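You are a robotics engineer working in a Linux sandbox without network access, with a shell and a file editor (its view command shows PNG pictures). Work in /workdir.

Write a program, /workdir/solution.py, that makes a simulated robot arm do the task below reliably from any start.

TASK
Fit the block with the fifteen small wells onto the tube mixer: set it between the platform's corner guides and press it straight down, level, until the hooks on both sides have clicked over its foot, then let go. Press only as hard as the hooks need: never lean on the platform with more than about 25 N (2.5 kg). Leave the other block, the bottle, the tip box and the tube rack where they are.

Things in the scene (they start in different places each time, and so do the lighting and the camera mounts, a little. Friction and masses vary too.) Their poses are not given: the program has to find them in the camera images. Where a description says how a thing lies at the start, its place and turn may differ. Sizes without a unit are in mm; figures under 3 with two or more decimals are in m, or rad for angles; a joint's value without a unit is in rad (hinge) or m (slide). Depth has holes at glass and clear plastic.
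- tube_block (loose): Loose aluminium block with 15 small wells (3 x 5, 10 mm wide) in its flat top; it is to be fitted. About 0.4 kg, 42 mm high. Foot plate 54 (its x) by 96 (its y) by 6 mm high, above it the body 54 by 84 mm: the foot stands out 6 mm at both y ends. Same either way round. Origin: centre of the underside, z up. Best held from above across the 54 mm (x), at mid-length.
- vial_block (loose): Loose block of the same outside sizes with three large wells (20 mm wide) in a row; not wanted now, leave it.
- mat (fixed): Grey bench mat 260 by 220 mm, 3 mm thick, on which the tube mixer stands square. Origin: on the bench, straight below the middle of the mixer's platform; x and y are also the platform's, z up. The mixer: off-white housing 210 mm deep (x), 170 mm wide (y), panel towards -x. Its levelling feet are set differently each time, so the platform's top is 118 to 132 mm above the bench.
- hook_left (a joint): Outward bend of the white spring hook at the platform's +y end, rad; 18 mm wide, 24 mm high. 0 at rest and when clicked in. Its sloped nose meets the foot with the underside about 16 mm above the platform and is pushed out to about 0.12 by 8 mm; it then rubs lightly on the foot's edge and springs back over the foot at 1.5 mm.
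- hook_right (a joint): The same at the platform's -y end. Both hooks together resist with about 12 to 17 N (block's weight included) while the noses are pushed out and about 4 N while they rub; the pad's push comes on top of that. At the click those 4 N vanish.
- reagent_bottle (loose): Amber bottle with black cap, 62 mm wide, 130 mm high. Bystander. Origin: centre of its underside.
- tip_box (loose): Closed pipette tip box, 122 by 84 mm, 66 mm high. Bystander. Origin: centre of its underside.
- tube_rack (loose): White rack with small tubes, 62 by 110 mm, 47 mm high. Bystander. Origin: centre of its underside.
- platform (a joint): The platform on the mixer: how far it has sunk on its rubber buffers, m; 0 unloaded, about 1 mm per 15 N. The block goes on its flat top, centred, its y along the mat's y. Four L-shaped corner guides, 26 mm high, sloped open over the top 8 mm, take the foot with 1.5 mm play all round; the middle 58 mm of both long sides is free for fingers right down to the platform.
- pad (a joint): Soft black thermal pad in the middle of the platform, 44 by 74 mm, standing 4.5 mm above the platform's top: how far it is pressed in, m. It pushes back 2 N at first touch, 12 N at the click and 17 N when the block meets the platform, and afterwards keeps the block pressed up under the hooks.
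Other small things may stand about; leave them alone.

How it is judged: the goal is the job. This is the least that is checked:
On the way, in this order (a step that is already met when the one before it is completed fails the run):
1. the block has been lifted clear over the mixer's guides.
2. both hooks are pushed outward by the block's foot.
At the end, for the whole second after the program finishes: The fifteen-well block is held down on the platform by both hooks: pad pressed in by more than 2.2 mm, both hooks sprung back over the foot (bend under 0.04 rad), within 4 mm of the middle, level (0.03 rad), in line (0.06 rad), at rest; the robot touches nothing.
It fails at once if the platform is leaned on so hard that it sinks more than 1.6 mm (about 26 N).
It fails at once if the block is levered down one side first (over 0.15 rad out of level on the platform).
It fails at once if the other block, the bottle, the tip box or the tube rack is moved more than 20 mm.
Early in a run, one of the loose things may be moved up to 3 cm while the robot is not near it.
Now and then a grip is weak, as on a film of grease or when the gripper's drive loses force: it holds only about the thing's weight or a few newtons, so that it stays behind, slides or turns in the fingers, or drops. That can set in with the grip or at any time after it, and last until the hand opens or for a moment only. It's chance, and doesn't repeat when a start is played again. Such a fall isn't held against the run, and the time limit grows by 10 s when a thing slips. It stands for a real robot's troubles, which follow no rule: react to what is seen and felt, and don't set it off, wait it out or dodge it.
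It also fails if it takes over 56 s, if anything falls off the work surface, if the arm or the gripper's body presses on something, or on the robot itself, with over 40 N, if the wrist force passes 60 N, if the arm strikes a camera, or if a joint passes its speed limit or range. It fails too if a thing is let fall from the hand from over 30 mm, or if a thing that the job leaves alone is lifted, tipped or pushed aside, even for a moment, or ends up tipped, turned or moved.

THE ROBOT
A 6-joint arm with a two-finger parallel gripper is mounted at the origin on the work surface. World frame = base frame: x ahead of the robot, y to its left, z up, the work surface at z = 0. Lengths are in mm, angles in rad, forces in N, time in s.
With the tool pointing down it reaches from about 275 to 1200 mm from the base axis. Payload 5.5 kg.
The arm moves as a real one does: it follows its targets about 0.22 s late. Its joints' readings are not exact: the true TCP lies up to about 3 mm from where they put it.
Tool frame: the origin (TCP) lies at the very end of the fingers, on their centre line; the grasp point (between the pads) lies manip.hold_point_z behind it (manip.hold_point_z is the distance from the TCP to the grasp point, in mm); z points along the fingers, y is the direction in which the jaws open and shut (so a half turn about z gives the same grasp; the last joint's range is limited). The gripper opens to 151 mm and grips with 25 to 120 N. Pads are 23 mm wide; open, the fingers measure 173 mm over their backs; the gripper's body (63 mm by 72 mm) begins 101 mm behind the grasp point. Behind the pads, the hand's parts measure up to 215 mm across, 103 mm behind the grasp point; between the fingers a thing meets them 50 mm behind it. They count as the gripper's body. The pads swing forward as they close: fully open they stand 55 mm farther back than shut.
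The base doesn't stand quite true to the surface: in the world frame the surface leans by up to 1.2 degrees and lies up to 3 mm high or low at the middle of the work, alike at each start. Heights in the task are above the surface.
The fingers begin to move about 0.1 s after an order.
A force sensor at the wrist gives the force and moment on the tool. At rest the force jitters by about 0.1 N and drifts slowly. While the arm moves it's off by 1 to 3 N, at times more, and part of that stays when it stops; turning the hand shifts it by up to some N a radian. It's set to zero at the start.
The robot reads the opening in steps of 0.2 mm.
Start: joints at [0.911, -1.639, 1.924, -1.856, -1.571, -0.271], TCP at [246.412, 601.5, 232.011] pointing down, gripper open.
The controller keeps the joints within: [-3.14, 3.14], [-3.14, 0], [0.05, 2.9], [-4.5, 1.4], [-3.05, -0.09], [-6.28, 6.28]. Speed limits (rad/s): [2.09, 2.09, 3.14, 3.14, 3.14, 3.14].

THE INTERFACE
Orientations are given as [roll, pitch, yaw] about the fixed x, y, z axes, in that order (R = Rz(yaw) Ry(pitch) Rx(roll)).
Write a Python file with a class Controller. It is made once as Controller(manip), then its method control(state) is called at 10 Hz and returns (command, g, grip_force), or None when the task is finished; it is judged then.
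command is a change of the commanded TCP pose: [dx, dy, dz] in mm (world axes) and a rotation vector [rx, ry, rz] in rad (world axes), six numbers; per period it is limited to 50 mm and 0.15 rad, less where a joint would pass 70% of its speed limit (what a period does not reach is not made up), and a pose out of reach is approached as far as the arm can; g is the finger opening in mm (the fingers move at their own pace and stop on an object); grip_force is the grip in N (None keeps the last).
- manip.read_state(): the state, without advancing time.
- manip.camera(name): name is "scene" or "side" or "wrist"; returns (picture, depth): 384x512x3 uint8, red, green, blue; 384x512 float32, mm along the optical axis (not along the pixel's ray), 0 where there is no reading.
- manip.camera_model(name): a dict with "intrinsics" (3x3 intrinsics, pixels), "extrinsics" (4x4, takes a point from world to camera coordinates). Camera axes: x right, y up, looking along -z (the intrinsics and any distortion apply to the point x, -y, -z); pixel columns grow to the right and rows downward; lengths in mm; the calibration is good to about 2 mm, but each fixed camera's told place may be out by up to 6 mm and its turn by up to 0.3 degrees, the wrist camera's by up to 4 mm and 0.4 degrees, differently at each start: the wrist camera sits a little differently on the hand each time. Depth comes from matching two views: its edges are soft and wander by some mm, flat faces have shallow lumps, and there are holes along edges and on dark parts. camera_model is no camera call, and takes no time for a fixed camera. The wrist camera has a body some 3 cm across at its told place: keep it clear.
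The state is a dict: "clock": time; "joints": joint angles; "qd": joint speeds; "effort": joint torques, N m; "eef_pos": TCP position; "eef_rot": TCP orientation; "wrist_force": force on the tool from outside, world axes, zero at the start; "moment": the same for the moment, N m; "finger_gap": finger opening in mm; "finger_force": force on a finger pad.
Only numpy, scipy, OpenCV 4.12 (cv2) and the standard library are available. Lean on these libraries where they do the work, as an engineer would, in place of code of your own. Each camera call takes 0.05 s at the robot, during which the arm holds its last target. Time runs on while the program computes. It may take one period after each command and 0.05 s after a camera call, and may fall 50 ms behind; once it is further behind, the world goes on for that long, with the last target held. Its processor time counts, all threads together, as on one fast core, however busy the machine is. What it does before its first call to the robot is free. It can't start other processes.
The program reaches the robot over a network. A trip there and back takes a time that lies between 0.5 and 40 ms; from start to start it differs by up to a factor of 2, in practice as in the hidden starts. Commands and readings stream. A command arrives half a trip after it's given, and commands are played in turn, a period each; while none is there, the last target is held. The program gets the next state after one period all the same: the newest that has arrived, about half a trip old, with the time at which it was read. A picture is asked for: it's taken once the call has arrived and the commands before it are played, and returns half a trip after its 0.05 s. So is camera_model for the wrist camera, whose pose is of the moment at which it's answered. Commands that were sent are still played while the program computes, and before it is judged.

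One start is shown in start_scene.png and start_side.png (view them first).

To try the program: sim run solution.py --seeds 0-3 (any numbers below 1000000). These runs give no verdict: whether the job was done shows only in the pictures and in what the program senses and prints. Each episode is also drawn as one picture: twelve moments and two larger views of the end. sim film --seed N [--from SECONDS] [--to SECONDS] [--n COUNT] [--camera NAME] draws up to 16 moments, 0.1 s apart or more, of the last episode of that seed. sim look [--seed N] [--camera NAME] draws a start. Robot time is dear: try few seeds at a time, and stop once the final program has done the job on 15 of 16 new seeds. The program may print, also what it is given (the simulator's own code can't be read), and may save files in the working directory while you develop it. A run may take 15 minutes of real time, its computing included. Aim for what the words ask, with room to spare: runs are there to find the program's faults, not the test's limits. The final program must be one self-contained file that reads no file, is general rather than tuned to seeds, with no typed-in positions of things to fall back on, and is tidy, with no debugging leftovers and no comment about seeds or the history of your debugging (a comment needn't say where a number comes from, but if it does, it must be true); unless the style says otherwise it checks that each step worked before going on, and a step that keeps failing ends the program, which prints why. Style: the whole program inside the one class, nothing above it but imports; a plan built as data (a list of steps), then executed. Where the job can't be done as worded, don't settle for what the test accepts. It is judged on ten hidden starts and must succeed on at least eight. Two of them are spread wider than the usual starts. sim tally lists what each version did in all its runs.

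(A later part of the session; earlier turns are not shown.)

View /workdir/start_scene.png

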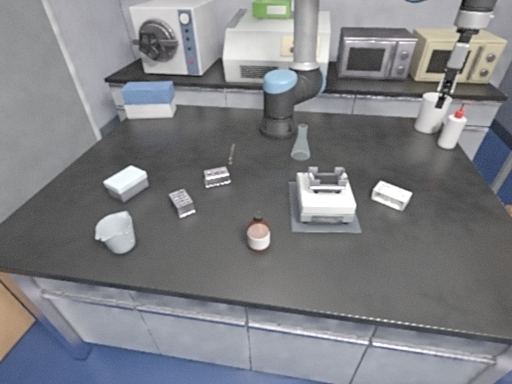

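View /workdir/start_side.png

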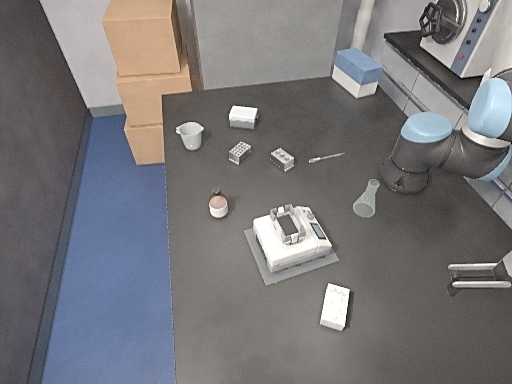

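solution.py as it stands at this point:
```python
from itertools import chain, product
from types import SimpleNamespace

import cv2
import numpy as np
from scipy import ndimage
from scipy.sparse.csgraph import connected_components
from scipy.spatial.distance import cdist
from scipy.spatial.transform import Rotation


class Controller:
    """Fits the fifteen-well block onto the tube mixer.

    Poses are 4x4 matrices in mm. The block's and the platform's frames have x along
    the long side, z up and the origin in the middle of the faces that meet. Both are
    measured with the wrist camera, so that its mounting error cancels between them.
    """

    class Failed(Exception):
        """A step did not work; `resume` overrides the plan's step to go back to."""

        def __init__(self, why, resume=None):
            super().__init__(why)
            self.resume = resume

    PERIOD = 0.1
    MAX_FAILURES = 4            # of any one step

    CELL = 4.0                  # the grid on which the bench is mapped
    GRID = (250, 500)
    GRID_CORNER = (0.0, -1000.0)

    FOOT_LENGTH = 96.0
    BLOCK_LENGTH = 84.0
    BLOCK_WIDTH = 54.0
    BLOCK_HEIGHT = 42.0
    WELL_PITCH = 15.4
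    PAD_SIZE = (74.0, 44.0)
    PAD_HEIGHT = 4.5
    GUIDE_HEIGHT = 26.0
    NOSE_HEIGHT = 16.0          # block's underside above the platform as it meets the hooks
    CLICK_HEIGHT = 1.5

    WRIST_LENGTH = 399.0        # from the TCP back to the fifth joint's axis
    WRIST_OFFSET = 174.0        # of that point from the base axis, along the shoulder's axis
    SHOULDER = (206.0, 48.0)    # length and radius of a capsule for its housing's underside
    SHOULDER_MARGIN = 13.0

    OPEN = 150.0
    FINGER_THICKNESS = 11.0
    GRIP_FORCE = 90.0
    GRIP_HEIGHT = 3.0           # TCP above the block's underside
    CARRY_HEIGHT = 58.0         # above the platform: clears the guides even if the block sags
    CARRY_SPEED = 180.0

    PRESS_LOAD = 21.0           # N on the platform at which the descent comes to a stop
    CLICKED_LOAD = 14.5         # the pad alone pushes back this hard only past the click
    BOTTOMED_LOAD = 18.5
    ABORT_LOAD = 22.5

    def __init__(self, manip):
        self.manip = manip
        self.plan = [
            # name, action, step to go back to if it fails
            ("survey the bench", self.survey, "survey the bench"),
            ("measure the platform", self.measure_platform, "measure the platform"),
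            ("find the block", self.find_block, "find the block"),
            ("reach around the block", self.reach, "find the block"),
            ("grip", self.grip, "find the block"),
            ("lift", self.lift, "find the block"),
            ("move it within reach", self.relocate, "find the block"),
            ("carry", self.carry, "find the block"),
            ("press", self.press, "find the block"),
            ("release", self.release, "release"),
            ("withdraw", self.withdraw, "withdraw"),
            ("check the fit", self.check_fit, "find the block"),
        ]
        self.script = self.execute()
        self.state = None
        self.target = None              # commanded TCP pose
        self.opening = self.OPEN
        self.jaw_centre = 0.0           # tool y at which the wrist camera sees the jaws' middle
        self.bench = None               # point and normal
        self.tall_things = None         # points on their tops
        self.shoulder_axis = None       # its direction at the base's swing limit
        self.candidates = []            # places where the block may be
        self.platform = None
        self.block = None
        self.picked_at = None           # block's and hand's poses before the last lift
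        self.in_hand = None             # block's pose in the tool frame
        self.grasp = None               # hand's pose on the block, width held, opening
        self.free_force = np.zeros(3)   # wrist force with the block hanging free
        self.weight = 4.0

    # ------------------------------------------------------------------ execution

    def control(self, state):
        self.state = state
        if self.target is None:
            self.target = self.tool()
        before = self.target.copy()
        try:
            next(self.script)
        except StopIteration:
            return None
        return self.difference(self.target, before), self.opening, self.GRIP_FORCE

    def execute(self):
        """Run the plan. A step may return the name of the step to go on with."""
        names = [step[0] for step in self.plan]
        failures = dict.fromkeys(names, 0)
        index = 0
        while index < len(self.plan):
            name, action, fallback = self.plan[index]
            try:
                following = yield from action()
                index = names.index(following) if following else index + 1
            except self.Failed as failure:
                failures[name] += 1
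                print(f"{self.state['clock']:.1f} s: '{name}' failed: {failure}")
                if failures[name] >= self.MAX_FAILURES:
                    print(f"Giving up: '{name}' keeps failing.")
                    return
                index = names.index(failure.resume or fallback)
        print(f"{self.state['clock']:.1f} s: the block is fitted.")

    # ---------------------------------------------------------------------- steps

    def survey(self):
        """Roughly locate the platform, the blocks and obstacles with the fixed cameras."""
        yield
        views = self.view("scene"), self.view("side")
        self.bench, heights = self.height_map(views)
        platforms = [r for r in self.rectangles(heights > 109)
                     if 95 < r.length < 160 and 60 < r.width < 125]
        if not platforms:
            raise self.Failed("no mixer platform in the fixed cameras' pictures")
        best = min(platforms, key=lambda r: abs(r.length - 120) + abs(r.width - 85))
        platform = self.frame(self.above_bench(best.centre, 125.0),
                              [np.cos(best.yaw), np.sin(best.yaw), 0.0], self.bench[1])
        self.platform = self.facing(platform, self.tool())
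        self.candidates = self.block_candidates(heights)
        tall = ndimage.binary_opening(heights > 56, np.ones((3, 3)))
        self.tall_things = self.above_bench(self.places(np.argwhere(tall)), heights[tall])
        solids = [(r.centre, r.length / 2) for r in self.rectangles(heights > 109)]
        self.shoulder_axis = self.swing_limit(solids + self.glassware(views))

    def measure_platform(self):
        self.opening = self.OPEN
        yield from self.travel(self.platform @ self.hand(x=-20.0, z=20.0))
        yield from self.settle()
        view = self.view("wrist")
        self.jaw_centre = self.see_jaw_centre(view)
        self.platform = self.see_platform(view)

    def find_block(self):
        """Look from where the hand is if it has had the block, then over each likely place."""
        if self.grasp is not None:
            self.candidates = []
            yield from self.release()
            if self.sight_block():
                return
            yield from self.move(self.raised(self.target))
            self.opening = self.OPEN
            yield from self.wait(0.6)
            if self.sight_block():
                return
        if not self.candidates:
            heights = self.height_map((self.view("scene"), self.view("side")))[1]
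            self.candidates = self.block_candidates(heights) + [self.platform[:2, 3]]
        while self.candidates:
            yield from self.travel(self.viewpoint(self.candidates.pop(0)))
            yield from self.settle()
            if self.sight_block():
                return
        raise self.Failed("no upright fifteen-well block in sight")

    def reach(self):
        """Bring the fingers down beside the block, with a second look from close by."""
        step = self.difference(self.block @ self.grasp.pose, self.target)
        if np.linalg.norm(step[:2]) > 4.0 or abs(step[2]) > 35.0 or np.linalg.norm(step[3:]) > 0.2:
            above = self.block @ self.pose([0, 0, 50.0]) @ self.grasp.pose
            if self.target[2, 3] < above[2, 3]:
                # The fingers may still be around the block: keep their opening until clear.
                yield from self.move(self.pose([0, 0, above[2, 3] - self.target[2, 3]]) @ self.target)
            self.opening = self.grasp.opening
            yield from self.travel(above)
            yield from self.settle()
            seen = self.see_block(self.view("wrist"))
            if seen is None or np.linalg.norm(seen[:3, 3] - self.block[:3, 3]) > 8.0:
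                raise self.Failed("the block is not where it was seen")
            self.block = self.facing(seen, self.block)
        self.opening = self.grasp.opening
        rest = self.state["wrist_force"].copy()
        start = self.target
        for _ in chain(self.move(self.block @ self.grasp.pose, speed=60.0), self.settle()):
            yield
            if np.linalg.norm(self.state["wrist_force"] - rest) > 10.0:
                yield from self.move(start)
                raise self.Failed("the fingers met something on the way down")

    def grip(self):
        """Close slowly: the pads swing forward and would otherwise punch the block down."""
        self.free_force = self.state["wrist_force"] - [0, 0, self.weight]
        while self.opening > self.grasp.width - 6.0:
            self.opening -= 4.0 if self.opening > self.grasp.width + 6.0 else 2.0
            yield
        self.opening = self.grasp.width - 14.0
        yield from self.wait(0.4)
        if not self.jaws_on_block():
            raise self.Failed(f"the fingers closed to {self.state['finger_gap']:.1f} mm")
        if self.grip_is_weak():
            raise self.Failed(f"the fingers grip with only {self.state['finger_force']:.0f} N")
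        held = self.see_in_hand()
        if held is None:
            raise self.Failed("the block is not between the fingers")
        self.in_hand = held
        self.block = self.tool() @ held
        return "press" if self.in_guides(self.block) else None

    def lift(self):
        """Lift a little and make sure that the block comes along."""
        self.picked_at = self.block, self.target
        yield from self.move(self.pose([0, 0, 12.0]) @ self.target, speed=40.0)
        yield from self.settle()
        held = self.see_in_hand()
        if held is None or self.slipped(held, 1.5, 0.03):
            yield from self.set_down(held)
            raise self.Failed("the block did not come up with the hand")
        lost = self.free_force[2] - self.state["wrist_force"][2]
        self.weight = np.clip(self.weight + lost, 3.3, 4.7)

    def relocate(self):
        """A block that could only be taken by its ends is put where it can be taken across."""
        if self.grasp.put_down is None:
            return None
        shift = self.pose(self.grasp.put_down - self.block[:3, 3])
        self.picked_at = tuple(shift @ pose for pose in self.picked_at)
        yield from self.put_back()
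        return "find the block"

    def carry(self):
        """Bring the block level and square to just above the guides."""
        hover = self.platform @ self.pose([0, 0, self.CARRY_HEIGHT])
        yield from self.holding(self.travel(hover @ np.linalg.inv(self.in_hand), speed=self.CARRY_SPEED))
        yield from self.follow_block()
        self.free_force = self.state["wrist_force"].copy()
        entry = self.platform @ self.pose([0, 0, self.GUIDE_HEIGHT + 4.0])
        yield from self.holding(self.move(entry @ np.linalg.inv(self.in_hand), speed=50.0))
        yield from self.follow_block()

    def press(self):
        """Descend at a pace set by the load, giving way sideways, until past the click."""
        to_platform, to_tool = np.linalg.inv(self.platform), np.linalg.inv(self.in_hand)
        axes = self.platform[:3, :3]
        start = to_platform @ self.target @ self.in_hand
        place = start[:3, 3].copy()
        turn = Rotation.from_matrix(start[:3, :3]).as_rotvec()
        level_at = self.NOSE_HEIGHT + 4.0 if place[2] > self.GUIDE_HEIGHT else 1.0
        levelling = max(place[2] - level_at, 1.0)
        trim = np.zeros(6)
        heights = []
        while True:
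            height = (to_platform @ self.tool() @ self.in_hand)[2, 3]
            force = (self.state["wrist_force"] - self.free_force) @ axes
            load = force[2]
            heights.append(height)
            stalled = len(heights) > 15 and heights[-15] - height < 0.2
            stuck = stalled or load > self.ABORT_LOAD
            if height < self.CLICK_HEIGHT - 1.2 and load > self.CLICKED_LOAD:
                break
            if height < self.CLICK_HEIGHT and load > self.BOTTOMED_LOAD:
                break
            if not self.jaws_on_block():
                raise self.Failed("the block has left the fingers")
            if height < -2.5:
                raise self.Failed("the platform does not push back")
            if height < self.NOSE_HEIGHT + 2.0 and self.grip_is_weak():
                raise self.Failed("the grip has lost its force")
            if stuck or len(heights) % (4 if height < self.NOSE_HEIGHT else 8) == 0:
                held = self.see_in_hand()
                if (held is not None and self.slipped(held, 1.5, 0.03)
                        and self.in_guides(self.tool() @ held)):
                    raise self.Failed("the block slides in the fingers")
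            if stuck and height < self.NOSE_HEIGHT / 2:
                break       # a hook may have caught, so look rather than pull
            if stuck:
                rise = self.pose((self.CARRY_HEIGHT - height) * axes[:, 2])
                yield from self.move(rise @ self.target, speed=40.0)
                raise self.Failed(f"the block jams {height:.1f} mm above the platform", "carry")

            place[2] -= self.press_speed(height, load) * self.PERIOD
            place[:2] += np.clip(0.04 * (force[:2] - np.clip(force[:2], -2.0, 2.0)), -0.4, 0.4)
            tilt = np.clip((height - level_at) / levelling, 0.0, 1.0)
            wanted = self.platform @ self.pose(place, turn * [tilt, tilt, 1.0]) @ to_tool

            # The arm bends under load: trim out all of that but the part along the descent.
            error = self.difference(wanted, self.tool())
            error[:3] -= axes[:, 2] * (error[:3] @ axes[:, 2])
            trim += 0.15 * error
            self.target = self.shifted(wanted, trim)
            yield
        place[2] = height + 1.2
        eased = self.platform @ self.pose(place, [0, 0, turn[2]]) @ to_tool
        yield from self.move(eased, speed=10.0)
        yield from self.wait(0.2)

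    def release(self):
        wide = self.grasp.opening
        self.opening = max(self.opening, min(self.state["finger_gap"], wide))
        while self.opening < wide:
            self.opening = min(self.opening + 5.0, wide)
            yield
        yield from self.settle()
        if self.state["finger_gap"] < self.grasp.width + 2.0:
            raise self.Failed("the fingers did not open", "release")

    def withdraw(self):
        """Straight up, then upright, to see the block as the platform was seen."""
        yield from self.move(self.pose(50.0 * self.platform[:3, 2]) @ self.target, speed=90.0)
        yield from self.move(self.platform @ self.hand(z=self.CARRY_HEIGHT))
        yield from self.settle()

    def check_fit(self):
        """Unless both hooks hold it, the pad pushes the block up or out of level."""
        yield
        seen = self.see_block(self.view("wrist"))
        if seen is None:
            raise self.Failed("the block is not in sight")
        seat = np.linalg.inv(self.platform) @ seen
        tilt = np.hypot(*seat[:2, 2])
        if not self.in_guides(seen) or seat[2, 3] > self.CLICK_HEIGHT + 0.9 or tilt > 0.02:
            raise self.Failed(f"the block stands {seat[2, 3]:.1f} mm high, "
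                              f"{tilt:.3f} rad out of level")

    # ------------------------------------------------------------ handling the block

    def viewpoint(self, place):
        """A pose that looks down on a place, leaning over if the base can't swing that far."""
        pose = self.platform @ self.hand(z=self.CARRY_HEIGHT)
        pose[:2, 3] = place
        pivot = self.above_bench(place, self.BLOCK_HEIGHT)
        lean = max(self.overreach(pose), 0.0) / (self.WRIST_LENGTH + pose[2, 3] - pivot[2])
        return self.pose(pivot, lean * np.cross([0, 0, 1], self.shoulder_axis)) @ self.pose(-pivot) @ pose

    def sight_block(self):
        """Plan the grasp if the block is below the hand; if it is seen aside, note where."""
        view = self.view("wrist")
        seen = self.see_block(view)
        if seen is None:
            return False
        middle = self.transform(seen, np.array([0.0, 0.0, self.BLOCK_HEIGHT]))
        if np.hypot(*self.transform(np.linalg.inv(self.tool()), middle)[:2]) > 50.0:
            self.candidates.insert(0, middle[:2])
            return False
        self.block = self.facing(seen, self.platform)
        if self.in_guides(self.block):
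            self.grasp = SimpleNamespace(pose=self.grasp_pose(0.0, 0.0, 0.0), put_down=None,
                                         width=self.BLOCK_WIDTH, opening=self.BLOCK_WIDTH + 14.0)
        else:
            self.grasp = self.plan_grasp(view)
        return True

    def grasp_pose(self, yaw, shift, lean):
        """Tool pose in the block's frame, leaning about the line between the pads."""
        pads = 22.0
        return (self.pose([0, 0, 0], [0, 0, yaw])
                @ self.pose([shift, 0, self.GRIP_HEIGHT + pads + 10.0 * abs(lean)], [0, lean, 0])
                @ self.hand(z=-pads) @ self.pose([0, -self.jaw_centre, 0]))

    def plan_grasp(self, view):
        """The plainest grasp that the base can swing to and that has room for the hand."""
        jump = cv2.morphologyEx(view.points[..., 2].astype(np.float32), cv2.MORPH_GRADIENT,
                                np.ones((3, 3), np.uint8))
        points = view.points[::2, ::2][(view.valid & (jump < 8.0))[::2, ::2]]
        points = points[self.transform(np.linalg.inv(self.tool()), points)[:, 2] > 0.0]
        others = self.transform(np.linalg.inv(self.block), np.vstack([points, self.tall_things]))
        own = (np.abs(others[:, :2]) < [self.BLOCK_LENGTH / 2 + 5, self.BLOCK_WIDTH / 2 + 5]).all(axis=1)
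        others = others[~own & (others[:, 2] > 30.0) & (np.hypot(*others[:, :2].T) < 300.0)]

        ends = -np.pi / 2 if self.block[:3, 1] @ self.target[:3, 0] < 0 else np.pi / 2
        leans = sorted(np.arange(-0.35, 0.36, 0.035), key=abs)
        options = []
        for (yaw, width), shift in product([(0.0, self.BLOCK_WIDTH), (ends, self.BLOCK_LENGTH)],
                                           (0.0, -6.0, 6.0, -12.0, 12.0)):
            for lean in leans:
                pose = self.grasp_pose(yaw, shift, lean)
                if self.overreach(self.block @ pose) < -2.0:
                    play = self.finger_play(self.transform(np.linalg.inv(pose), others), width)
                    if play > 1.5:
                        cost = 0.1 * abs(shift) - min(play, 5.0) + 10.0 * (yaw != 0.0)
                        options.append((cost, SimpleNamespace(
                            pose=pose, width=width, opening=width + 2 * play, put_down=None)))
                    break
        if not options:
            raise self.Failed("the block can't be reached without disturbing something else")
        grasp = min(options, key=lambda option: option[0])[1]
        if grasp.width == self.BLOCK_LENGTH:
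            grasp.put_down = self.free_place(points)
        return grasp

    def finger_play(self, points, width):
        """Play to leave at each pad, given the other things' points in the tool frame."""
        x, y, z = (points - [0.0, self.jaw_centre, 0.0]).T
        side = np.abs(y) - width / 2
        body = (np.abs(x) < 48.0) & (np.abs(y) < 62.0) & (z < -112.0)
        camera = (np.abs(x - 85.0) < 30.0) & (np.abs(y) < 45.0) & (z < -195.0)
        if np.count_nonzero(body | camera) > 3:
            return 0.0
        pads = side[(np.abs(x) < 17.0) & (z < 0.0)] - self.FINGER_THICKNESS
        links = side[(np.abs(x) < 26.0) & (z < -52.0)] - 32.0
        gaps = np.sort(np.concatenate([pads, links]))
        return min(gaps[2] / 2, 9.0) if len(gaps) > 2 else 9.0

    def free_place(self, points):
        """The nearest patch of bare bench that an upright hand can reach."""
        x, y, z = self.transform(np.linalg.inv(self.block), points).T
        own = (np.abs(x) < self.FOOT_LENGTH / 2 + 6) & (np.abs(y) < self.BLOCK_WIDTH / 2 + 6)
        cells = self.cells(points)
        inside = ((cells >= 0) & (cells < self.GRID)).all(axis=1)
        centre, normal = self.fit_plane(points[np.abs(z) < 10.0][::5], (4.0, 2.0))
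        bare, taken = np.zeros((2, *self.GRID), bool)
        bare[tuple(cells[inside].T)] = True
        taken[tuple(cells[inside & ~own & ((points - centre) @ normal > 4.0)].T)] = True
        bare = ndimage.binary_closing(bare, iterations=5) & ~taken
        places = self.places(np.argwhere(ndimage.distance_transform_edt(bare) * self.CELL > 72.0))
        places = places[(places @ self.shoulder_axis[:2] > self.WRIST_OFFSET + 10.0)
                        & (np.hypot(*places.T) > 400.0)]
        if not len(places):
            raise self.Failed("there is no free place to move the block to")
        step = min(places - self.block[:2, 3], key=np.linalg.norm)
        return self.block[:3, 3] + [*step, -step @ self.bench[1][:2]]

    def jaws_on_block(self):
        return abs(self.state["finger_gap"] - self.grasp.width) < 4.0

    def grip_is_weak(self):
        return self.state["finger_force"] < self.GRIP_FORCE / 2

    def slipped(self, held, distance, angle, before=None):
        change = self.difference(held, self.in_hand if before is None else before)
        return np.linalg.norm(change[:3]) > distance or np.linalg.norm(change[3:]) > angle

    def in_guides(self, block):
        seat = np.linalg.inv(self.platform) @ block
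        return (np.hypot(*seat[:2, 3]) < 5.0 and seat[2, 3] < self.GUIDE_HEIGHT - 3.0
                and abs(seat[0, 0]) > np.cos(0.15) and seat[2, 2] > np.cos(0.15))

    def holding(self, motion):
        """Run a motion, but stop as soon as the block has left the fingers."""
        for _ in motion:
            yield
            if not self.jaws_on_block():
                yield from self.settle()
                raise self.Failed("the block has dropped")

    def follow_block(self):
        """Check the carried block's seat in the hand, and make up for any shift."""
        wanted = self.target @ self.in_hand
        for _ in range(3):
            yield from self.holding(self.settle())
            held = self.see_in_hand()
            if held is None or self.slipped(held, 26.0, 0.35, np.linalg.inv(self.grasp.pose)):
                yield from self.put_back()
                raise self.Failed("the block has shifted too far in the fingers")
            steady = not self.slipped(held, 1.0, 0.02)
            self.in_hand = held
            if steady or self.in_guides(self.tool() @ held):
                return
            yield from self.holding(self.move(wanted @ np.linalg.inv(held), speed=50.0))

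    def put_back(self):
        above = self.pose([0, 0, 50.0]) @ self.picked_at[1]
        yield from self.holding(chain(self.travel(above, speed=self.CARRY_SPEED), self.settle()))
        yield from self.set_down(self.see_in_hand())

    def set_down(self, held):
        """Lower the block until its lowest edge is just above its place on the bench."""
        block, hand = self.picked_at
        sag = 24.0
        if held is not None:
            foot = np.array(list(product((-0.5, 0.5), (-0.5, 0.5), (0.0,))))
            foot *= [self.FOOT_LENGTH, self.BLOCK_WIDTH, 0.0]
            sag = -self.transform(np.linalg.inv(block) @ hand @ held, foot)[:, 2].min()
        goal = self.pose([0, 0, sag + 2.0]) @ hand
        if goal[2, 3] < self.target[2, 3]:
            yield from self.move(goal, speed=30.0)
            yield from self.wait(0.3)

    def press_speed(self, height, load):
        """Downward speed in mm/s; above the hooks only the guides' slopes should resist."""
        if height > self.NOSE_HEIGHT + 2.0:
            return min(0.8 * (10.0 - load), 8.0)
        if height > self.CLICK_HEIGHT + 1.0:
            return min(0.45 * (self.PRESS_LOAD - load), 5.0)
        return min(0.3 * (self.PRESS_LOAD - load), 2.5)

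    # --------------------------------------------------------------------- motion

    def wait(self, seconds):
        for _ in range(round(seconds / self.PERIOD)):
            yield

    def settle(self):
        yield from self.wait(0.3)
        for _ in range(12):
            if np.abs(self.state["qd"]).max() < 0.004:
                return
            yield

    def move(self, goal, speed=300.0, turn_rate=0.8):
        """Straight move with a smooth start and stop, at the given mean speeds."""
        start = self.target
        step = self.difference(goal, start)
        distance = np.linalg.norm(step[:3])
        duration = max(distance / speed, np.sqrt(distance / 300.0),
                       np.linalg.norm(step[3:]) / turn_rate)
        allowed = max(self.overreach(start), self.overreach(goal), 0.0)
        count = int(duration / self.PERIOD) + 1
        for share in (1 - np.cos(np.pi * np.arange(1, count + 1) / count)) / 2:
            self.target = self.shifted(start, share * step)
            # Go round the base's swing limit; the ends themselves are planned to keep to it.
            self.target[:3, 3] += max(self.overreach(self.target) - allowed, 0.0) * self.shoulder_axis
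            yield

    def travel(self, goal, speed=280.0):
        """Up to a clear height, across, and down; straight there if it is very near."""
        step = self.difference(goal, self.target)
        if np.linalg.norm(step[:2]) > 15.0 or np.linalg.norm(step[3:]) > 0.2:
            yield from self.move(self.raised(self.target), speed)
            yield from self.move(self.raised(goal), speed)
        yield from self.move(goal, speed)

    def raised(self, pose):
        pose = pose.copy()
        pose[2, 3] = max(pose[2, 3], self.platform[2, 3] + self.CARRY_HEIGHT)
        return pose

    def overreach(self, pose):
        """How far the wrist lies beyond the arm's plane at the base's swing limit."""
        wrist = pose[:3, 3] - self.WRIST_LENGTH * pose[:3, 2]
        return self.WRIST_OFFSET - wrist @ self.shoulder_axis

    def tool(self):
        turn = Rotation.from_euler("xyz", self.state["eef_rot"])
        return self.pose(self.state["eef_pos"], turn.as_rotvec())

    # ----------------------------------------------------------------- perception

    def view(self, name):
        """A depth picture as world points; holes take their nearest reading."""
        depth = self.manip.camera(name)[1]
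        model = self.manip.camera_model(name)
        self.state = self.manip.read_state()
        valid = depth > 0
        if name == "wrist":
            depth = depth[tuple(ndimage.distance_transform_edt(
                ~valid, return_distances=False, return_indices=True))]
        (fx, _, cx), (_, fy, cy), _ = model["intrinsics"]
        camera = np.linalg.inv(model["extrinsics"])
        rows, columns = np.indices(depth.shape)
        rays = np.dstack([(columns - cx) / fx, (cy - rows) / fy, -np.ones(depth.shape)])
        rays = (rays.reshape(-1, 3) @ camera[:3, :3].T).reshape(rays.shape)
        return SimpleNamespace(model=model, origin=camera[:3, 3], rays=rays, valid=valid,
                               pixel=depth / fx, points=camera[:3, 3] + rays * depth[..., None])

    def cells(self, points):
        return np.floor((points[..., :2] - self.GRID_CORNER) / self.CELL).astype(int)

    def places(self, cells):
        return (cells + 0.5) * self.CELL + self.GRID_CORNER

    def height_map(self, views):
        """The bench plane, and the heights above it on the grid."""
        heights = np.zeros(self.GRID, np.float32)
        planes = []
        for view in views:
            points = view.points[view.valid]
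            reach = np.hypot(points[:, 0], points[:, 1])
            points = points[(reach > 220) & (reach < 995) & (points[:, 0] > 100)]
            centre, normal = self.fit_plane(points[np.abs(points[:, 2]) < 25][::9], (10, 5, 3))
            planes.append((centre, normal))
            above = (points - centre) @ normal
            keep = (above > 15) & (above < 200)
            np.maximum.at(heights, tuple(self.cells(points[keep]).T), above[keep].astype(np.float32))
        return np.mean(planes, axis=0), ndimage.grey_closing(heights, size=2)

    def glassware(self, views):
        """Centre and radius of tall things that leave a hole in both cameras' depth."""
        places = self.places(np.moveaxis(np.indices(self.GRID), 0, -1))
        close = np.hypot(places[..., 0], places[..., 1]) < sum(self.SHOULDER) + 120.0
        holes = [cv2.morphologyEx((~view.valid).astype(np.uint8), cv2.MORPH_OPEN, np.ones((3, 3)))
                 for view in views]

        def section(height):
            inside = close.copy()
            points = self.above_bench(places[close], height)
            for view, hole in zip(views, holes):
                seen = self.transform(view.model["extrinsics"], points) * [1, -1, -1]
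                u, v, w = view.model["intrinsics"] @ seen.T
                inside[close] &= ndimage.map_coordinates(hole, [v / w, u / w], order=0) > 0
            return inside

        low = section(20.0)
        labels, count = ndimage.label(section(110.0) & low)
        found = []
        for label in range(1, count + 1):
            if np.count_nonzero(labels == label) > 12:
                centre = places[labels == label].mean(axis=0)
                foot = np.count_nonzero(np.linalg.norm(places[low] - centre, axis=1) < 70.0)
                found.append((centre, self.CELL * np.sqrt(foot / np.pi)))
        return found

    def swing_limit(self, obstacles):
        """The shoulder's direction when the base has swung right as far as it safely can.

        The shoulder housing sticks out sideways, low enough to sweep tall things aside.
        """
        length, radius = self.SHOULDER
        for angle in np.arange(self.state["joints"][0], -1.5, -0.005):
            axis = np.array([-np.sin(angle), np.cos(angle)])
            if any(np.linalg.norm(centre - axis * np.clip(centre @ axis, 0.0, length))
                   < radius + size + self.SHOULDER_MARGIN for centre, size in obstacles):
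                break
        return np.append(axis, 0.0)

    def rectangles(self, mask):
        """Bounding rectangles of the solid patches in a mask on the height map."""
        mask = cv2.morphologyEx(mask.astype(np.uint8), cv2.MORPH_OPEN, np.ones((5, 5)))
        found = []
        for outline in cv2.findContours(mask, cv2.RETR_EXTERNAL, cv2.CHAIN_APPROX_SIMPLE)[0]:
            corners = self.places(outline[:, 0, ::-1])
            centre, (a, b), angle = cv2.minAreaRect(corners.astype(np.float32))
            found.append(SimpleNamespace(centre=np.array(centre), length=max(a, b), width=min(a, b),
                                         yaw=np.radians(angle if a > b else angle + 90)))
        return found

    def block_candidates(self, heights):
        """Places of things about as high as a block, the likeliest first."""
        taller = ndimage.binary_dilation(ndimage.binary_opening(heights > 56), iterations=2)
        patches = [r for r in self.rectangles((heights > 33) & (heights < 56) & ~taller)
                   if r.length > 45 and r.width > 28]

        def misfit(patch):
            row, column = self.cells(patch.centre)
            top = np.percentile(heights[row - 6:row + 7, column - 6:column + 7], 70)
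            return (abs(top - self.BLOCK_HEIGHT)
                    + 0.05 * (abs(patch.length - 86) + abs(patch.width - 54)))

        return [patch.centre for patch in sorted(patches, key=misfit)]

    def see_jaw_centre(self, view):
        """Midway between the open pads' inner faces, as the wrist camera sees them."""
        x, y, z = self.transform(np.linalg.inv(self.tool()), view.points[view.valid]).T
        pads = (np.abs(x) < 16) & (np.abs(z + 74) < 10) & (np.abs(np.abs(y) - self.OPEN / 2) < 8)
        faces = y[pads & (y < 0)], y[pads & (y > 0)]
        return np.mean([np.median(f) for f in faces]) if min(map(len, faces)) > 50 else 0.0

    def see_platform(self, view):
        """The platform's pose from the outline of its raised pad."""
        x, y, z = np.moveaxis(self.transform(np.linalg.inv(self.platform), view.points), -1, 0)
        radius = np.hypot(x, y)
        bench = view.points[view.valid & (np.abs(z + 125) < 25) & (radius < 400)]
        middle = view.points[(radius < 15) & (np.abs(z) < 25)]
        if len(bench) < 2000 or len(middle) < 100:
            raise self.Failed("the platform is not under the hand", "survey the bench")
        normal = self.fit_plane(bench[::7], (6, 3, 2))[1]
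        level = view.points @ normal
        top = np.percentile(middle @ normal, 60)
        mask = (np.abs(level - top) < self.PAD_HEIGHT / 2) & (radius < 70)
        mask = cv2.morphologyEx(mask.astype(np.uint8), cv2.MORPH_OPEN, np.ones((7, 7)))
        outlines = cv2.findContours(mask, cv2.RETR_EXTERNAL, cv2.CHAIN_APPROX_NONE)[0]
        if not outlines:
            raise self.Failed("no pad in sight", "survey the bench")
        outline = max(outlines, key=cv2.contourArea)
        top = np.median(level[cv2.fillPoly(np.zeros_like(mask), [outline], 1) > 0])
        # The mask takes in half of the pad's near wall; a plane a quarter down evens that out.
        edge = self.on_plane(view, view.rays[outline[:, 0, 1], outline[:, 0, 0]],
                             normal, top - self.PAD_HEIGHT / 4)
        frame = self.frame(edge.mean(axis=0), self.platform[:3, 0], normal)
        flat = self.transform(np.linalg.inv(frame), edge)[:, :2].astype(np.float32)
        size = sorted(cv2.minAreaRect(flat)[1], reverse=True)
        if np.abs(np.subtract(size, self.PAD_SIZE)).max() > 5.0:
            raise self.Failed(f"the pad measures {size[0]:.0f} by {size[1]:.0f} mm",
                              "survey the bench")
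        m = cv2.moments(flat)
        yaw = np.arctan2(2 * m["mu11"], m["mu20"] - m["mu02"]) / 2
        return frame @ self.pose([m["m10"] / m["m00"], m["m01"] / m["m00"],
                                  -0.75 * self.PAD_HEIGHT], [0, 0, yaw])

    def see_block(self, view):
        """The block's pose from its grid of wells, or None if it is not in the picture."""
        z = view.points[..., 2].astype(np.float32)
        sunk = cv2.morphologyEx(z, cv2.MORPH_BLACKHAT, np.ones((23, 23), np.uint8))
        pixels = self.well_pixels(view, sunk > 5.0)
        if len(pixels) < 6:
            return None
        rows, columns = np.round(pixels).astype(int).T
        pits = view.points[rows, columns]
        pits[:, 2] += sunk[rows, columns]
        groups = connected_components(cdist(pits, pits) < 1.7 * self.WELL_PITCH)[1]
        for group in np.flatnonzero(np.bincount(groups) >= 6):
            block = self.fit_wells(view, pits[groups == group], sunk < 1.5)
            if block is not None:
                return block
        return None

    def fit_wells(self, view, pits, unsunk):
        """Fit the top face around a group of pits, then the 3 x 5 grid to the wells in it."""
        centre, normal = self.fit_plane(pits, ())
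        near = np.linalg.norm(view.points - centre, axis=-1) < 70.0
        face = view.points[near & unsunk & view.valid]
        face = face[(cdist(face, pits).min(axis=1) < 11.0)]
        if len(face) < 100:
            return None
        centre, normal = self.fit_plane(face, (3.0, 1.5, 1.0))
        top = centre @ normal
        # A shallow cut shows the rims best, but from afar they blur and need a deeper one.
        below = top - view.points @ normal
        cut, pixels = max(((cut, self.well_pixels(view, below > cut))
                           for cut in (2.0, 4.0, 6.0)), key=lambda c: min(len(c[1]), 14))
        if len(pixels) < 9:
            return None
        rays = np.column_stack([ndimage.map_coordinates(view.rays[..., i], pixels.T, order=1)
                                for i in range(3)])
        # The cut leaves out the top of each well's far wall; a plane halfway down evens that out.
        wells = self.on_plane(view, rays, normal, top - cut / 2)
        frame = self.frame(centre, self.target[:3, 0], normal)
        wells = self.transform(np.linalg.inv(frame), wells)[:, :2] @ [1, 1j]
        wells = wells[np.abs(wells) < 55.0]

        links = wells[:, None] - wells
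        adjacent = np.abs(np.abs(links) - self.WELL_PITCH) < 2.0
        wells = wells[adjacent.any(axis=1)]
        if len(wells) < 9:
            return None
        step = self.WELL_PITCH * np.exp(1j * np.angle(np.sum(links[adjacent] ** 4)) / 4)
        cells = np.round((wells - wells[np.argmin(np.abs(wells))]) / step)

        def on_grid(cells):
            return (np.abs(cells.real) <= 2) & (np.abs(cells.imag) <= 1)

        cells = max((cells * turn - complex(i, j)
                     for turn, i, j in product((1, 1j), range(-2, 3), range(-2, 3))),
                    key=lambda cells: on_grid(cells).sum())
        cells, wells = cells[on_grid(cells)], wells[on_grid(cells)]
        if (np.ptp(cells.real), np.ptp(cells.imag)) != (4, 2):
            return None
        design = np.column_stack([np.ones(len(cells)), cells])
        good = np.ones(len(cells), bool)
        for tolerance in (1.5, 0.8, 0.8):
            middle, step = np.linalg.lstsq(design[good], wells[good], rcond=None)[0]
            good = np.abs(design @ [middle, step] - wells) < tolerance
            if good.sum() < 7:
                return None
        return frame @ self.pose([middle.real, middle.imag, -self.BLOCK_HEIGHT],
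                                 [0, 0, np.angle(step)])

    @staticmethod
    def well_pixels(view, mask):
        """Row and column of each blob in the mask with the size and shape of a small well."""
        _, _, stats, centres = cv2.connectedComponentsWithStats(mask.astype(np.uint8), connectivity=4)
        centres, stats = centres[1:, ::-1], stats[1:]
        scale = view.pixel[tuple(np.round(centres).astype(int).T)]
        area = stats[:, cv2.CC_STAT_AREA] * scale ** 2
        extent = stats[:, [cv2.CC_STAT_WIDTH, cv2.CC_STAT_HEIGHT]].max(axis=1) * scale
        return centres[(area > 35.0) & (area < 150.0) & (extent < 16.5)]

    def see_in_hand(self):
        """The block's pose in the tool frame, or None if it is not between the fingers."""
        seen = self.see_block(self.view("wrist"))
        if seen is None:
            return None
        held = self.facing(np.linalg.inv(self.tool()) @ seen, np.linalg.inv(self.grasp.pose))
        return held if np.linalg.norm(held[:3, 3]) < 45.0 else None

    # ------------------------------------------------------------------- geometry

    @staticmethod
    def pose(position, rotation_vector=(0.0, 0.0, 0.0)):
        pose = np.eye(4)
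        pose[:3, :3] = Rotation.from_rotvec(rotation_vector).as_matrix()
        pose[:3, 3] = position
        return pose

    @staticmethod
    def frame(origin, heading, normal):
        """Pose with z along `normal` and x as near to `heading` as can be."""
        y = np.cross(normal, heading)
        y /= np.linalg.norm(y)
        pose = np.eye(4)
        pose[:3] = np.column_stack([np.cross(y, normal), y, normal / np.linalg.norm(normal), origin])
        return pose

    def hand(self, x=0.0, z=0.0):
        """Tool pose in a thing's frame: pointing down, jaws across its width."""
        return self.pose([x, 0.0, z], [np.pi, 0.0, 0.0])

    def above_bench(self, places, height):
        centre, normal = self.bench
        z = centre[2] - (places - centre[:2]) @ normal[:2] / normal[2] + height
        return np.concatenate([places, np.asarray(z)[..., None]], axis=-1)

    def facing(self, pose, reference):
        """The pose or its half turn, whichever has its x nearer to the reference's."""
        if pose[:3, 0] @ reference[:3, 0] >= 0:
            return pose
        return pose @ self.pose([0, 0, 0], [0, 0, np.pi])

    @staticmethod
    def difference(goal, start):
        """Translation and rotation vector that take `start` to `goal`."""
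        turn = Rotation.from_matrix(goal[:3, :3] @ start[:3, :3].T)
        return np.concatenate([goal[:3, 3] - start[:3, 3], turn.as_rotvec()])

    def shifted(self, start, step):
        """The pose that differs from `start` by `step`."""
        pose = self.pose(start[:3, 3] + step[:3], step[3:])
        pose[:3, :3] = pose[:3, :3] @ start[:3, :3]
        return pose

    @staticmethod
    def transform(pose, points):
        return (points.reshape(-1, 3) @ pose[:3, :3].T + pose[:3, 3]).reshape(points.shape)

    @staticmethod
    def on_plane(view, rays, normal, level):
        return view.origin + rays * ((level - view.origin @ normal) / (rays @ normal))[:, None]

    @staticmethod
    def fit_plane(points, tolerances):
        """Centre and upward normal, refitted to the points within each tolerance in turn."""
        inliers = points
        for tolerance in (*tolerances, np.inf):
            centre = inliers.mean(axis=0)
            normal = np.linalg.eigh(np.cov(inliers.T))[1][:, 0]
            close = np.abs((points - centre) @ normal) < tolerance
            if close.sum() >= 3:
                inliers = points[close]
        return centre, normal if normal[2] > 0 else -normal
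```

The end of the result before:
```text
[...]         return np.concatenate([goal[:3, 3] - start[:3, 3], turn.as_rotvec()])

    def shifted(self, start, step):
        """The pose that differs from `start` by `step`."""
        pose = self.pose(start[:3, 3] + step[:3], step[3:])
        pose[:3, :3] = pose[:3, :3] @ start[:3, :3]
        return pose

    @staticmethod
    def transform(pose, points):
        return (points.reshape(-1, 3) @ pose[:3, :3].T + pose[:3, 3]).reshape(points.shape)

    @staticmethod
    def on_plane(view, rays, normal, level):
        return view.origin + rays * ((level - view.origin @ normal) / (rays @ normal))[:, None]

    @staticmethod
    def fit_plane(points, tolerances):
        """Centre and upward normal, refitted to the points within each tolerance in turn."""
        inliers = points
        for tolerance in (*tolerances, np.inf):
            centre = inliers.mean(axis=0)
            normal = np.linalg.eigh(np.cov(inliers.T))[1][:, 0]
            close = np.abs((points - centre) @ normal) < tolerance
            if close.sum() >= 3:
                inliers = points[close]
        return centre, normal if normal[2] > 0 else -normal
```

```bash
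cd /workdir; python3 - <<'E'
s=open('solution.py').read()
def rep(a,b,n=1):
    global s
    assert s.count(a)==n,(a,s.count(a))
    s=s.replace(a,b)
def between(a,b,new):
    global s
    i=s.index(a);j=s.index(b,i)
    s=s[:i]+new+s[j:]
rep("        self.target = None              # commanded TCP pose\n","""        self.target = None              # TCP pose wanted in this period
        self.commanded = None           # TCP pose that the commands so far add up to
""")
between("            self.target = self.tool()\n","    def execute",'''            self.target = self.commanded = self.tool()
        try:
            next(self.script)
        except StopIteration:
            return None
        command = self.difference(self.target, self.commanded)
        self.commanded = self.target
        return command, self.opening, self.GRIP_FORCE

''')
between("    def settle(self)","    def move(self",'''    def settle(self):
        """Wait for the arm to stop, and make up for any motion that the controller cut off."""
        for _ in range(3):
            yield from self.wait(0.3)
            for _ in range(12):
                if np.abs(self.state["qd"]).max() < 0.004:
                    break
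                yield
            goal = self.target
            error = self.difference(goal, self.tool())
            if np.linalg.norm(error[:3]) < 2.5 and np.linalg.norm(error[3:]) < 0.015:
                return
            self.target = self.commanded = self.tool()
            yield from self.move(goal, speed=100.0)
        raise self.Failed("the arm does not get to where it was sent")

''')
rep("self.CLICK_HEIGHT + 0.9","self.CLICK_HEIGHT + 1.1")
rep('''                yield from self.move(self.pose([0, 0, above[2, 3] - self.target[2, 3]]) @ self.target)
''','''                rise = self.pose([0, 0, above[2, 3] - self.target[2, 3]])
                yield from self.move(rise @ self.target)
''')
rep('''        hover = self.platform @ self.pose([0, 0, self.CARRY_HEIGHT])
        yield from self.holding(self.travel(hover @ np.linalg.inv(self.in_hand), speed=self.CARRY_SPEED))
''','''        hover = self.platform @ self.pose([0, 0, self.CARRY_HEIGHT]) @ np.linalg.inv(self.in_hand)
        yield from self.holding(self.travel(hover, speed=self.CARRY_SPEED))
''')
rep('''        return self.pose(pivot, lean * np.cross([0, 0, 1], self.shoulder_axis)) @ self.pose(-pivot) @ pose
''','''        turn = lean * np.cross([0, 0, 1], self.shoulder_axis)
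        return self.pose(pivot, turn) @ self.pose(-pivot) @ pose
''')
rep('''        own = (np.abs(others[:, :2]) < [self.BLOCK_LENGTH / 2 + 5, self.BLOCK_WIDTH / 2 + 5]).all(axis=1)
        others = others[~own & (others[:, 2] > 30.0) & (np.hypot(*others[:, :2].T) < 300.0)]
''','''        x, y, z = others.T
        own = (np.abs(x) < self.BLOCK_LENGTH / 2 + 5) & (np.abs(y) < self.BLOCK_WIDTH / 2 + 5)
        others = others[~own & (z > 30.0) & (np.hypot(x, y) < 300.0)]
''')
rep('''            self.target[:3, 3] += max(self.overreach(self.target) - allowed, 0.0) * self.shoulder_axis
''','''            excess = max(self.overreach(self.target) - allowed, 0.0)
            self.target[:3, 3] += excess * self.shoulder_axis
''')
rep('''            above = (points - centre) @ normal
''','''            above = ((points - centre) @ normal).astype(np.float32)
''')
rep("above[keep].astype(np.float32))","above[keep])")
rep('''        _, _, stats, centres = cv2.connectedComponentsWithStats(mask.astype(np.uint8), connectivity=4)
''','''        stats, centres = cv2.connectedComponentsWithStats(mask.astype(np.uint8), connectivity=4)[2:]
''')
rep('''        y = np.cross(normal, heading)
''','''        z = normal / np.linalg.norm(normal)
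        y = np.cross(z, heading)
''')
rep("[np.cross(y, normal), y, normal / np.linalg.norm(normal), origin]","[np.cross(y, z), y, z, origin]")
rep('''        frame = self.frame(centre, self.target[:3, 0], normal)
''','''        frame = self.frame(centre, self.target[:3, 0], normal)
        # From here on, places in the top face are complex numbers.
''')
rep('''    def measure_platform(self):
''','''    def measure_platform(self):
        """Look at the empty platform from where the held block will later be seen."""
''')
rep('''    def release(self):
''','''    def release(self):
        """Open gently, and only as far as there is room."""
''')
open('solution.py','w').write(s)
E
awk 'length>100{print FILENAME": "FNR}' solution.py; sed -n 296,585p solution.py; sim run solution.py --seeds 100-107; sim tally | tail -2
```

```text

            place[2] -= self.press_speed(height, load) * self.PERIOD
            place[:2] += np.clip(0.04 * (force[:2] - np.clip(force[:2], -2.0, 2.0)), -0.4, 0.4)
            tilt = np.clip((height - level_at) / levelling, 0.0, 1.0)
            wanted = self.platform @ self.pose(place, turn * [tilt, tilt, 1.0]) @ to_tool

            # The arm bends under load: trim out all of that but the part along the descent.
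            error = self.difference(wanted, self.tool())
            error[:3] -= axes[:, 2] * (error[:3] @ axes[:, 2])
            trim += 0.15 * error
            self.target = self.shifted(wanted, trim)
            yield
        place[2] = height + 1.2
        eased = self.platform @ self.pose(place, [0, 0, turn[2]]) @ to_tool
        yield from self.move(eased, speed=10.0)
        yield from self.wait(0.2)

    def release(self):
        """Open gently, and only as far as there is room."""
        wide = self.grasp.opening
        self.opening = max(self.opening, min(self.state["finger_gap"], wide))
        while self.opening < wide:
            self.opening = min(self.opening + 5.0, wide)
            yield
        yield from self.settle()
        if self.state["finger_gap"] < self.grasp.width + 2.0:
            raise self.Failed("the fingers did not open", "release")

    def withdraw(self):
        """Straight up, then upright, to see the block as the platform was seen."""
        yield from self.move(self.pose(50.0 * self.platform[:3, 2]) @ self.target, speed=90.0)
        yield from self.move(self.platform @ self.hand(z=self.CARRY_HEIGHT))
        yield from self.settle()

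    def check_fit(self):
        """Unless both hooks hold it, the pad pushes the block up or out of level."""
        yield
        seen = self.see_block(self.view("wrist"))
        if seen is None:
            raise self.Failed("the block is not in sight")
        seat = np.linalg.inv(self.platform) @ seen
        tilt = np.hypot(*seat[:2, 2])
        if not self.in_guides(seen) or seat[2, 3] > self.CLICK_HEIGHT + 1.1 or tilt > 0.02:
            raise self.Failed(f"the block stands {seat[2, 3]:.1f} mm high, "
                              f"{tilt:.3f} rad out of level")

    # ------------------------------------------------------------ handling the block

    def viewpoint(self, place):
        """A pose that looks down on a place, leaning over if the base can't swing that far."""
        pose = self.platform @ self.hand(z=self.CARRY_HEIGHT)
        pose[:2, 3] = place
        pivot = self.above_bench(place, self.BLOCK_HEIGHT)
        lean = max(self.overreach(pose), 0.0) / (self.WRIST_LENGTH + pose[2, 3] - pivot[2])
        turn = lean * np.cross([0, 0, 1], self.shoulder_axis)
        return self.pose(pivot, turn) @ self.pose(-pivot) @ pose

    def sight_block(self):
        """Plan the grasp if the block is below the hand; if it is seen aside, note where."""
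        view = self.view("wrist")
        seen = self.see_block(view)
        if seen is None:
            return False
        middle = self.transform(seen, np.array([0.0, 0.0, self.BLOCK_HEIGHT]))
        if np.hypot(*self.transform(np.linalg.inv(self.tool()), middle)[:2]) > 50.0:
            self.candidates.insert(0, middle[:2])
            return False
        self.block = self.facing(seen, self.platform)
        if self.in_guides(self.block):
            self.grasp = SimpleNamespace(pose=self.grasp_pose(0.0, 0.0, 0.0), put_down=None,
                                         width=self.BLOCK_WIDTH, opening=self.BLOCK_WIDTH + 14.0)
        else:
            self.grasp = self.plan_grasp(view)
        return True

    def grasp_pose(self, yaw, shift, lean):
        """Tool pose in the block's frame, leaning about the line between the pads."""
        pads = 22.0
        return (self.pose([0, 0, 0], [0, 0, yaw])
                @ self.pose([shift, 0, self.GRIP_HEIGHT + pads + 10.0 * abs(lean)], [0, lean, 0])
                @ self.hand(z=-pads) @ self.pose([0, -self.jaw_centre, 0]))

    def plan_grasp(self, view):
        """The plainest grasp that the base can swing to and that has room for the hand."""
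        jump = cv2.morphologyEx(view.points[..., 2].astype(np.float32), cv2.MORPH_GRADIENT,
                                np.ones((3, 3), np.uint8))
        points = view.points[::2, ::2][(view.valid & (jump < 8.0))[::2, ::2]]
        points = points[self.transform(np.linalg.inv(self.tool()), points)[:, 2] > 0.0]
        others = self.transform(np.linalg.inv(self.block), np.vstack([points, self.tall_things]))
        x, y, z = others.T
        own = (np.abs(x) < self.BLOCK_LENGTH / 2 + 5) & (np.abs(y) < self.BLOCK_WIDTH / 2 + 5)
        others = others[~own & (z > 30.0) & (np.hypot(x, y) < 300.0)]

        ends = -np.pi / 2 if self.block[:3, 1] @ self.target[:3, 0] < 0 else np.pi / 2
        leans = sorted(np.arange(-0.35, 0.36, 0.035), key=abs)
        options = []
        for (yaw, width), shift in product([(0.0, self.BLOCK_WIDTH), (ends, self.BLOCK_LENGTH)],
                                           (0.0, -6.0, 6.0, -12.0, 12.0)):
            for lean in leans:
                pose = self.grasp_pose(yaw, shift, lean)
                if self.overreach(self.block @ pose) < -2.0:
                    play = self.finger_play(self.transform(np.linalg.inv(pose), others), width)
                    if play > 1.5:
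                        cost = 0.1 * abs(shift) - min(play, 5.0) + 10.0 * (yaw != 0.0)
                        options.append((cost, SimpleNamespace(
                            pose=pose, width=width, opening=width + 2 * play, put_down=None)))
                    break
        if not options:
            raise self.Failed("the block can't be reached without disturbing something else")
        grasp = min(options, key=lambda option: option[0])[1]
        if grasp.width == self.BLOCK_LENGTH:
            grasp.put_down = self.free_place(points)
        return grasp

    def finger_play(self, points, width):
        """Play to leave at each pad, given the other things' points in the tool frame."""
        x, y, z = (points - [0.0, self.jaw_centre, 0.0]).T
        side = np.abs(y) - width / 2
        body = (np.abs(x) < 48.0) & (np.abs(y) < 62.0) & (z < -112.0)
        camera = (np.abs(x - 85.0) < 30.0) & (np.abs(y) < 45.0) & (z < -195.0)
        if np.count_nonzero(body | camera) > 3:
            return 0.0
        pads = side[(np.abs(x) < 17.0) & (z < 0.0)] - self.FINGER_THICKNESS
        links = side[(np.abs(x) < 26.0) & (z < -52.0)] - 32.0
        gaps = np.sort(np.concatenate([pads, links]))
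        return min(gaps[2] / 2, 9.0) if len(gaps) > 2 else 9.0

    def free_place(self, points):
        """The nearest patch of bare bench that an upright hand can reach."""
        x, y, z = self.transform(np.linalg.inv(self.block), points).T
        own = (np.abs(x) < self.FOOT_LENGTH / 2 + 6) & (np.abs(y) < self.BLOCK_WIDTH / 2 + 6)
        cells = self.cells(points)
        inside = ((cells >= 0) & (cells < self.GRID)).all(axis=1)
        centre, normal = self.fit_plane(points[np.abs(z) < 10.0][::5], (4.0, 2.0))
        bare, taken = np.zeros((2, *self.GRID), bool)
        bare[tuple(cells[inside].T)] = True
        taken[tuple(cells[inside & ~own & ((points - centre) @ normal > 4.0)].T)] = True
        bare = ndimage.binary_closing(bare, iterations=5) & ~taken
        places = self.places(np.argwhere(ndimage.distance_transform_edt(bare) * self.CELL > 72.0))
        places = places[(places @ self.shoulder_axis[:2] > self.WRIST_OFFSET + 10.0)
                        & (np.hypot(*places.T) > 400.0)]
        if not len(places):
            raise self.Failed("there is no free place to move the block to")
        step = min(places - self.block[:2, 3], key=np.linalg.norm)
        return self.block[:3, 3] + [*step, -step @ self.bench[1][:2]]

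    def jaws_on_block(self):
        return abs(self.state["finger_gap"] - self.grasp.width) < 4.0

    def grip_is_weak(self):
        return self.state["finger_force"] < self.GRIP_FORCE / 2

    def slipped(self, held, distance, angle, before=None):
        change = self.difference(held, self.in_hand if before is None else before)
        return np.linalg.norm(change[:3]) > distance or np.linalg.norm(change[3:]) > angle

    def in_guides(self, block):
        seat = np.linalg.inv(self.platform) @ block
        return (np.hypot(*seat[:2, 3]) < 5.0 and seat[2, 3] < self.GUIDE_HEIGHT - 3.0
                and abs(seat[0, 0]) > np.cos(0.15) and seat[2, 2] > np.cos(0.15))

    def holding(self, motion):
        """Run a motion, but stop as soon as the block has left the fingers."""
        for _ in motion:
            yield
            if not self.jaws_on_block():
                yield from self.settle()
                raise self.Failed("the block has dropped")

    def follow_block(self):
        """Check the carried block's seat in the hand, and make up for any shift."""
        wanted = self.target @ self.in_hand
        for _ in range(3):
            yield from self.holding(self.settle())
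            held = self.see_in_hand()
            if held is None or self.slipped(held, 26.0, 0.35, np.linalg.inv(self.grasp.pose)):
                yield from self.put_back()
                raise self.Failed("the block has shifted too far in the fingers")
            steady = not self.slipped(held, 1.0, 0.02)
            self.in_hand = held
            if steady or self.in_guides(self.tool() @ held):
                return
            yield from self.holding(self.move(wanted @ np.linalg.inv(held), speed=50.0))

    def put_back(self):
        above = self.pose([0, 0, 50.0]) @ self.picked_at[1]
        yield from self.holding(chain(self.travel(above, speed=self.CARRY_SPEED), self.settle()))
        yield from self.set_down(self.see_in_hand())

    def set_down(self, held):
        """Lower the block until its lowest edge is just above its place on the bench."""
        block, hand = self.picked_at
        sag = 24.0
        if held is not None:
            foot = np.array(list(product((-0.5, 0.5), (-0.5, 0.5), (0.0,))))
            foot *= [self.FOOT_LENGTH, self.BLOCK_WIDTH, 0.0]
            sag = -self.transform(np.linalg.inv(block) @ hand @ held, foot)[:, 2].min()
        goal = self.pose([0, 0, sag + 2.0]) @ hand
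        if goal[2, 3] < self.target[2, 3]:
            yield from self.move(goal, speed=30.0)
            yield from self.wait(0.3)

    def press_speed(self, height, load):
        """Downward speed in mm/s; above the hooks only the guides' slopes should resist."""
        if height > self.NOSE_HEIGHT + 2.0:
            return min(0.8 * (10.0 - load), 8.0)
        if height > self.CLICK_HEIGHT + 1.0:
            return min(0.45 * (self.PRESS_LOAD - load), 5.0)
        return min(0.3 * (self.PRESS_LOAD - load), 2.5)

    # --------------------------------------------------------------------- motion

    def wait(self, seconds):
        for _ in range(round(seconds / self.PERIOD)):
            yield

    def settle(self):
        """Wait for the arm to stop, and make up for any motion that the controller cut off."""
        for _ in range(3):
            yield from self.wait(0.3)
            for _ in range(12):
                if np.abs(self.state["qd"]).max() < 0.004:
                    break
                yield
            goal = self.target
            error = self.difference(goal, self.tool())
            if np.linalg.norm(error[:3]) < 2.5 and np.linalg.norm(error[3:]) < 0.015:
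                return
            self.target = self.commanded = self.tool()
            yield from self.move(goal, speed=100.0)
        raise self.Failed("the arm does not get to where it was sent")

    def move(self, goal, speed=300.0, turn_rate=0.8):
        """Straight move with a smooth start and stop, at the given mean speeds."""
        start = self.target
        step = self.difference(goal, start)
        distance = np.linalg.norm(step[:3])
        duration = max(distance / speed, np.sqrt(distance / 300.0),
                       np.linalg.norm(step[3:]) / turn_rate)
        allowed = max(self.overreach(start), self.overreach(goal), 0.0)
        count = int(duration / self.PERIOD) + 1
        for share in (1 - np.cos(np.pi * np.arange(1, count + 1) / count)) / 2:
            self.target = self.shifted(start, share * step)
            # Go round the base's swing limit; the ends themselves are planned to keep to it.
            excess = max(self.overreach(self.target) - allowed, 0.0)
            self.target[:3, 3] += excess * self.shoulder_axis
            yield

    def travel(self, goal, speed=280.0):
        """Up to a clear height, across, and down; straight there if it is very near."""
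        step = self.difference(goal, self.target)
        if np.linalg.norm(step[:2]) > 15.0 or np.linalg.norm(step[3:]) > 0.2:
            yield from self.move(self.raised(self.target), speed)
            yield from self.move(self.raised(goal), speed)
        yield from self.move(goal, speed)

    def raised(self, pose):
        pose = pose.copy()
        pose[2, 3] = max(pose[2, 3], self.platform[2, 3] + self.CARRY_HEIGHT)
        return pose

    def overreach(self, pose):
        """How far the wrist lies beyond the arm's plane at the base's swing limit."""
        wrist = pose[:3, 3] - self.WRIST_LENGTH * pose[:3, 2]
        return self.WRIST_OFFSET - wrist @ self.shoulder_axis

    def tool(self):
        turn = Rotation.from_euler("xyz", self.state["eef_rot"])
        return self.pose(self.state["eef_pos"], turn.as_rotvec())

    # ----------------------------------------------------------------- perception

    def view(self, name):
        """A depth picture as world points; holes take their nearest reading."""
        depth = self.manip.camera(name)[1]
        model = self.manip.camera_model(name)
        self.state = self.manip.read_state()
        valid = depth > 0
        if name == "wrist":
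            depth = depth[tuple(ndimage.distance_transform_edt(
                ~valid, return_distances=False, return_indices=True))]
        (fx, _, cx), (_, fy, cy), _ = model["intrinsics"]
        camera = np.linalg.inv(model["extrinsics"])
        rows, columns = np.indices(depth.shape)
        rays = np.dstack([(columns - cx) / fx, (cy - rows) / fy, -np.ones(depth.shape)])
        rays = (rays.reshape(-1, 3) @ camera[:3, :3].T).reshape(rays.shape)
        return SimpleNamespace(model=model, origin=camera[:3, 3], rays=rays, valid=valid,
                               pixel=depth / fx, points=camera[:3, 3] + rays * depth[..., None])

    def cells(self, points):
seed 100: ran (26.97 s, 0.06 s of it while the program computed)
  peaks (forces smoothed over 0.04 s; joint_speed as a share of its limit): {'wrist_N': 11.31, 'joint_speed': 0.38}
  printed:
    25.7 s: the block is fitted.
seed 101: ran (28.4 s)
  peaks (forces smoothed over 0.04 s; joint_speed as a share of its limit): {'wrist_N': 10.26, 'joint_speed': 0.41}
  printed:
    27.1 s: the block is fitted.
seed 102: ran (28.8 s)
  peaks (forces smoothed over 0.04 s; joint_speed as a share of its limit): {'wrist_N': 10.9, 'joint_speed': 0.41}
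  printed:
    27.5 s: the block is fitted.
seed 103: ran (17.16 s)
  peaks (forces smoothed over 0.04 s; joint_speed as a share of its limit): {'wrist_N': 1.5, 'joint_speed': 0.41}
  printed:
    5.9 s: 'find the block' failed: the block can't be reached without disturbing something else
    9.3 s: 'find the block' failed: the block can't be reached without disturbing something else
    12.5 s: 'find the block' failed: no upright fifteen-well block in sight
    15.8 s: 'find the block' failed: the block can't be reached without disturbing something else
    Giving up: 'find the block' keeps failing.
seed 104: ran (28.96 s, 0.05 s of it while the program computed)
  peaks (forces smoothed over 0.04 s; joint_speed as a share of its limit): {'wrist_N': 10.02, 'joint_speed': 0.37}
  printed:
    27.7 s: the block is fitted.
seed 105: ran (28.63 s, 0.15 s of it while the program computed)
  peaks (forces smoothed over 0.04 s; joint_speed as a share of its limit): {'wrist_N': 13.21, 'joint_speed': 0.4}
  printed:
    27.3 s: the block is fitted.
seed 106: ran (27.1 s, 0.12 s of it while the program computed)
  peaks (forces smoothed over 0.04 s; joint_speed as a share of its limit): {'wrist_N': 11.24, 'joint_speed': 0.4}
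  printed:
    25.8 s: the block is fitted.
seed 107: ran (27.14 s, 0.1 s of it while the program computed)
  peaks (forces smoothed over 0.04 s; joint_speed as a share of its limit): {'wrist_N': 10.89, 'joint_speed': 0.41}
  printed:
    25.8 s: the block is fitted.
seed 100 drawn, picture: /workdir/pics/film_40_100.png
seed 101 drawn, picture: /workdir/pics/film_40_101.png
seed 102 drawn, picture: /workdir/pics/film_40_102.png
seed 103 drawn, picture: /workdir/pics/film_40_103.png
seed 104 drawn, picture: /workdir/pics/film_40_104.png
seed 105 drawn, picture: /workdir/pics/film_40_105.png
seed 106 drawn, picture: /workdir/pics/film_40_106.png
seed 107 drawn, picture: /workdir/pics/film_40_107.png
8 run
version 16, dev/traced.py: 1 runs, on seeds 11; peak wrist force 15 N, highest fall 1 mm, largest shift of a thing to be left alone 0 mm
version 17, solution.py as it stands: 8 runs, on seeds 100-107; peak wrist force 13 N, highest fall 0 mm, largest shift of a thing to be left alone 0 mm
```

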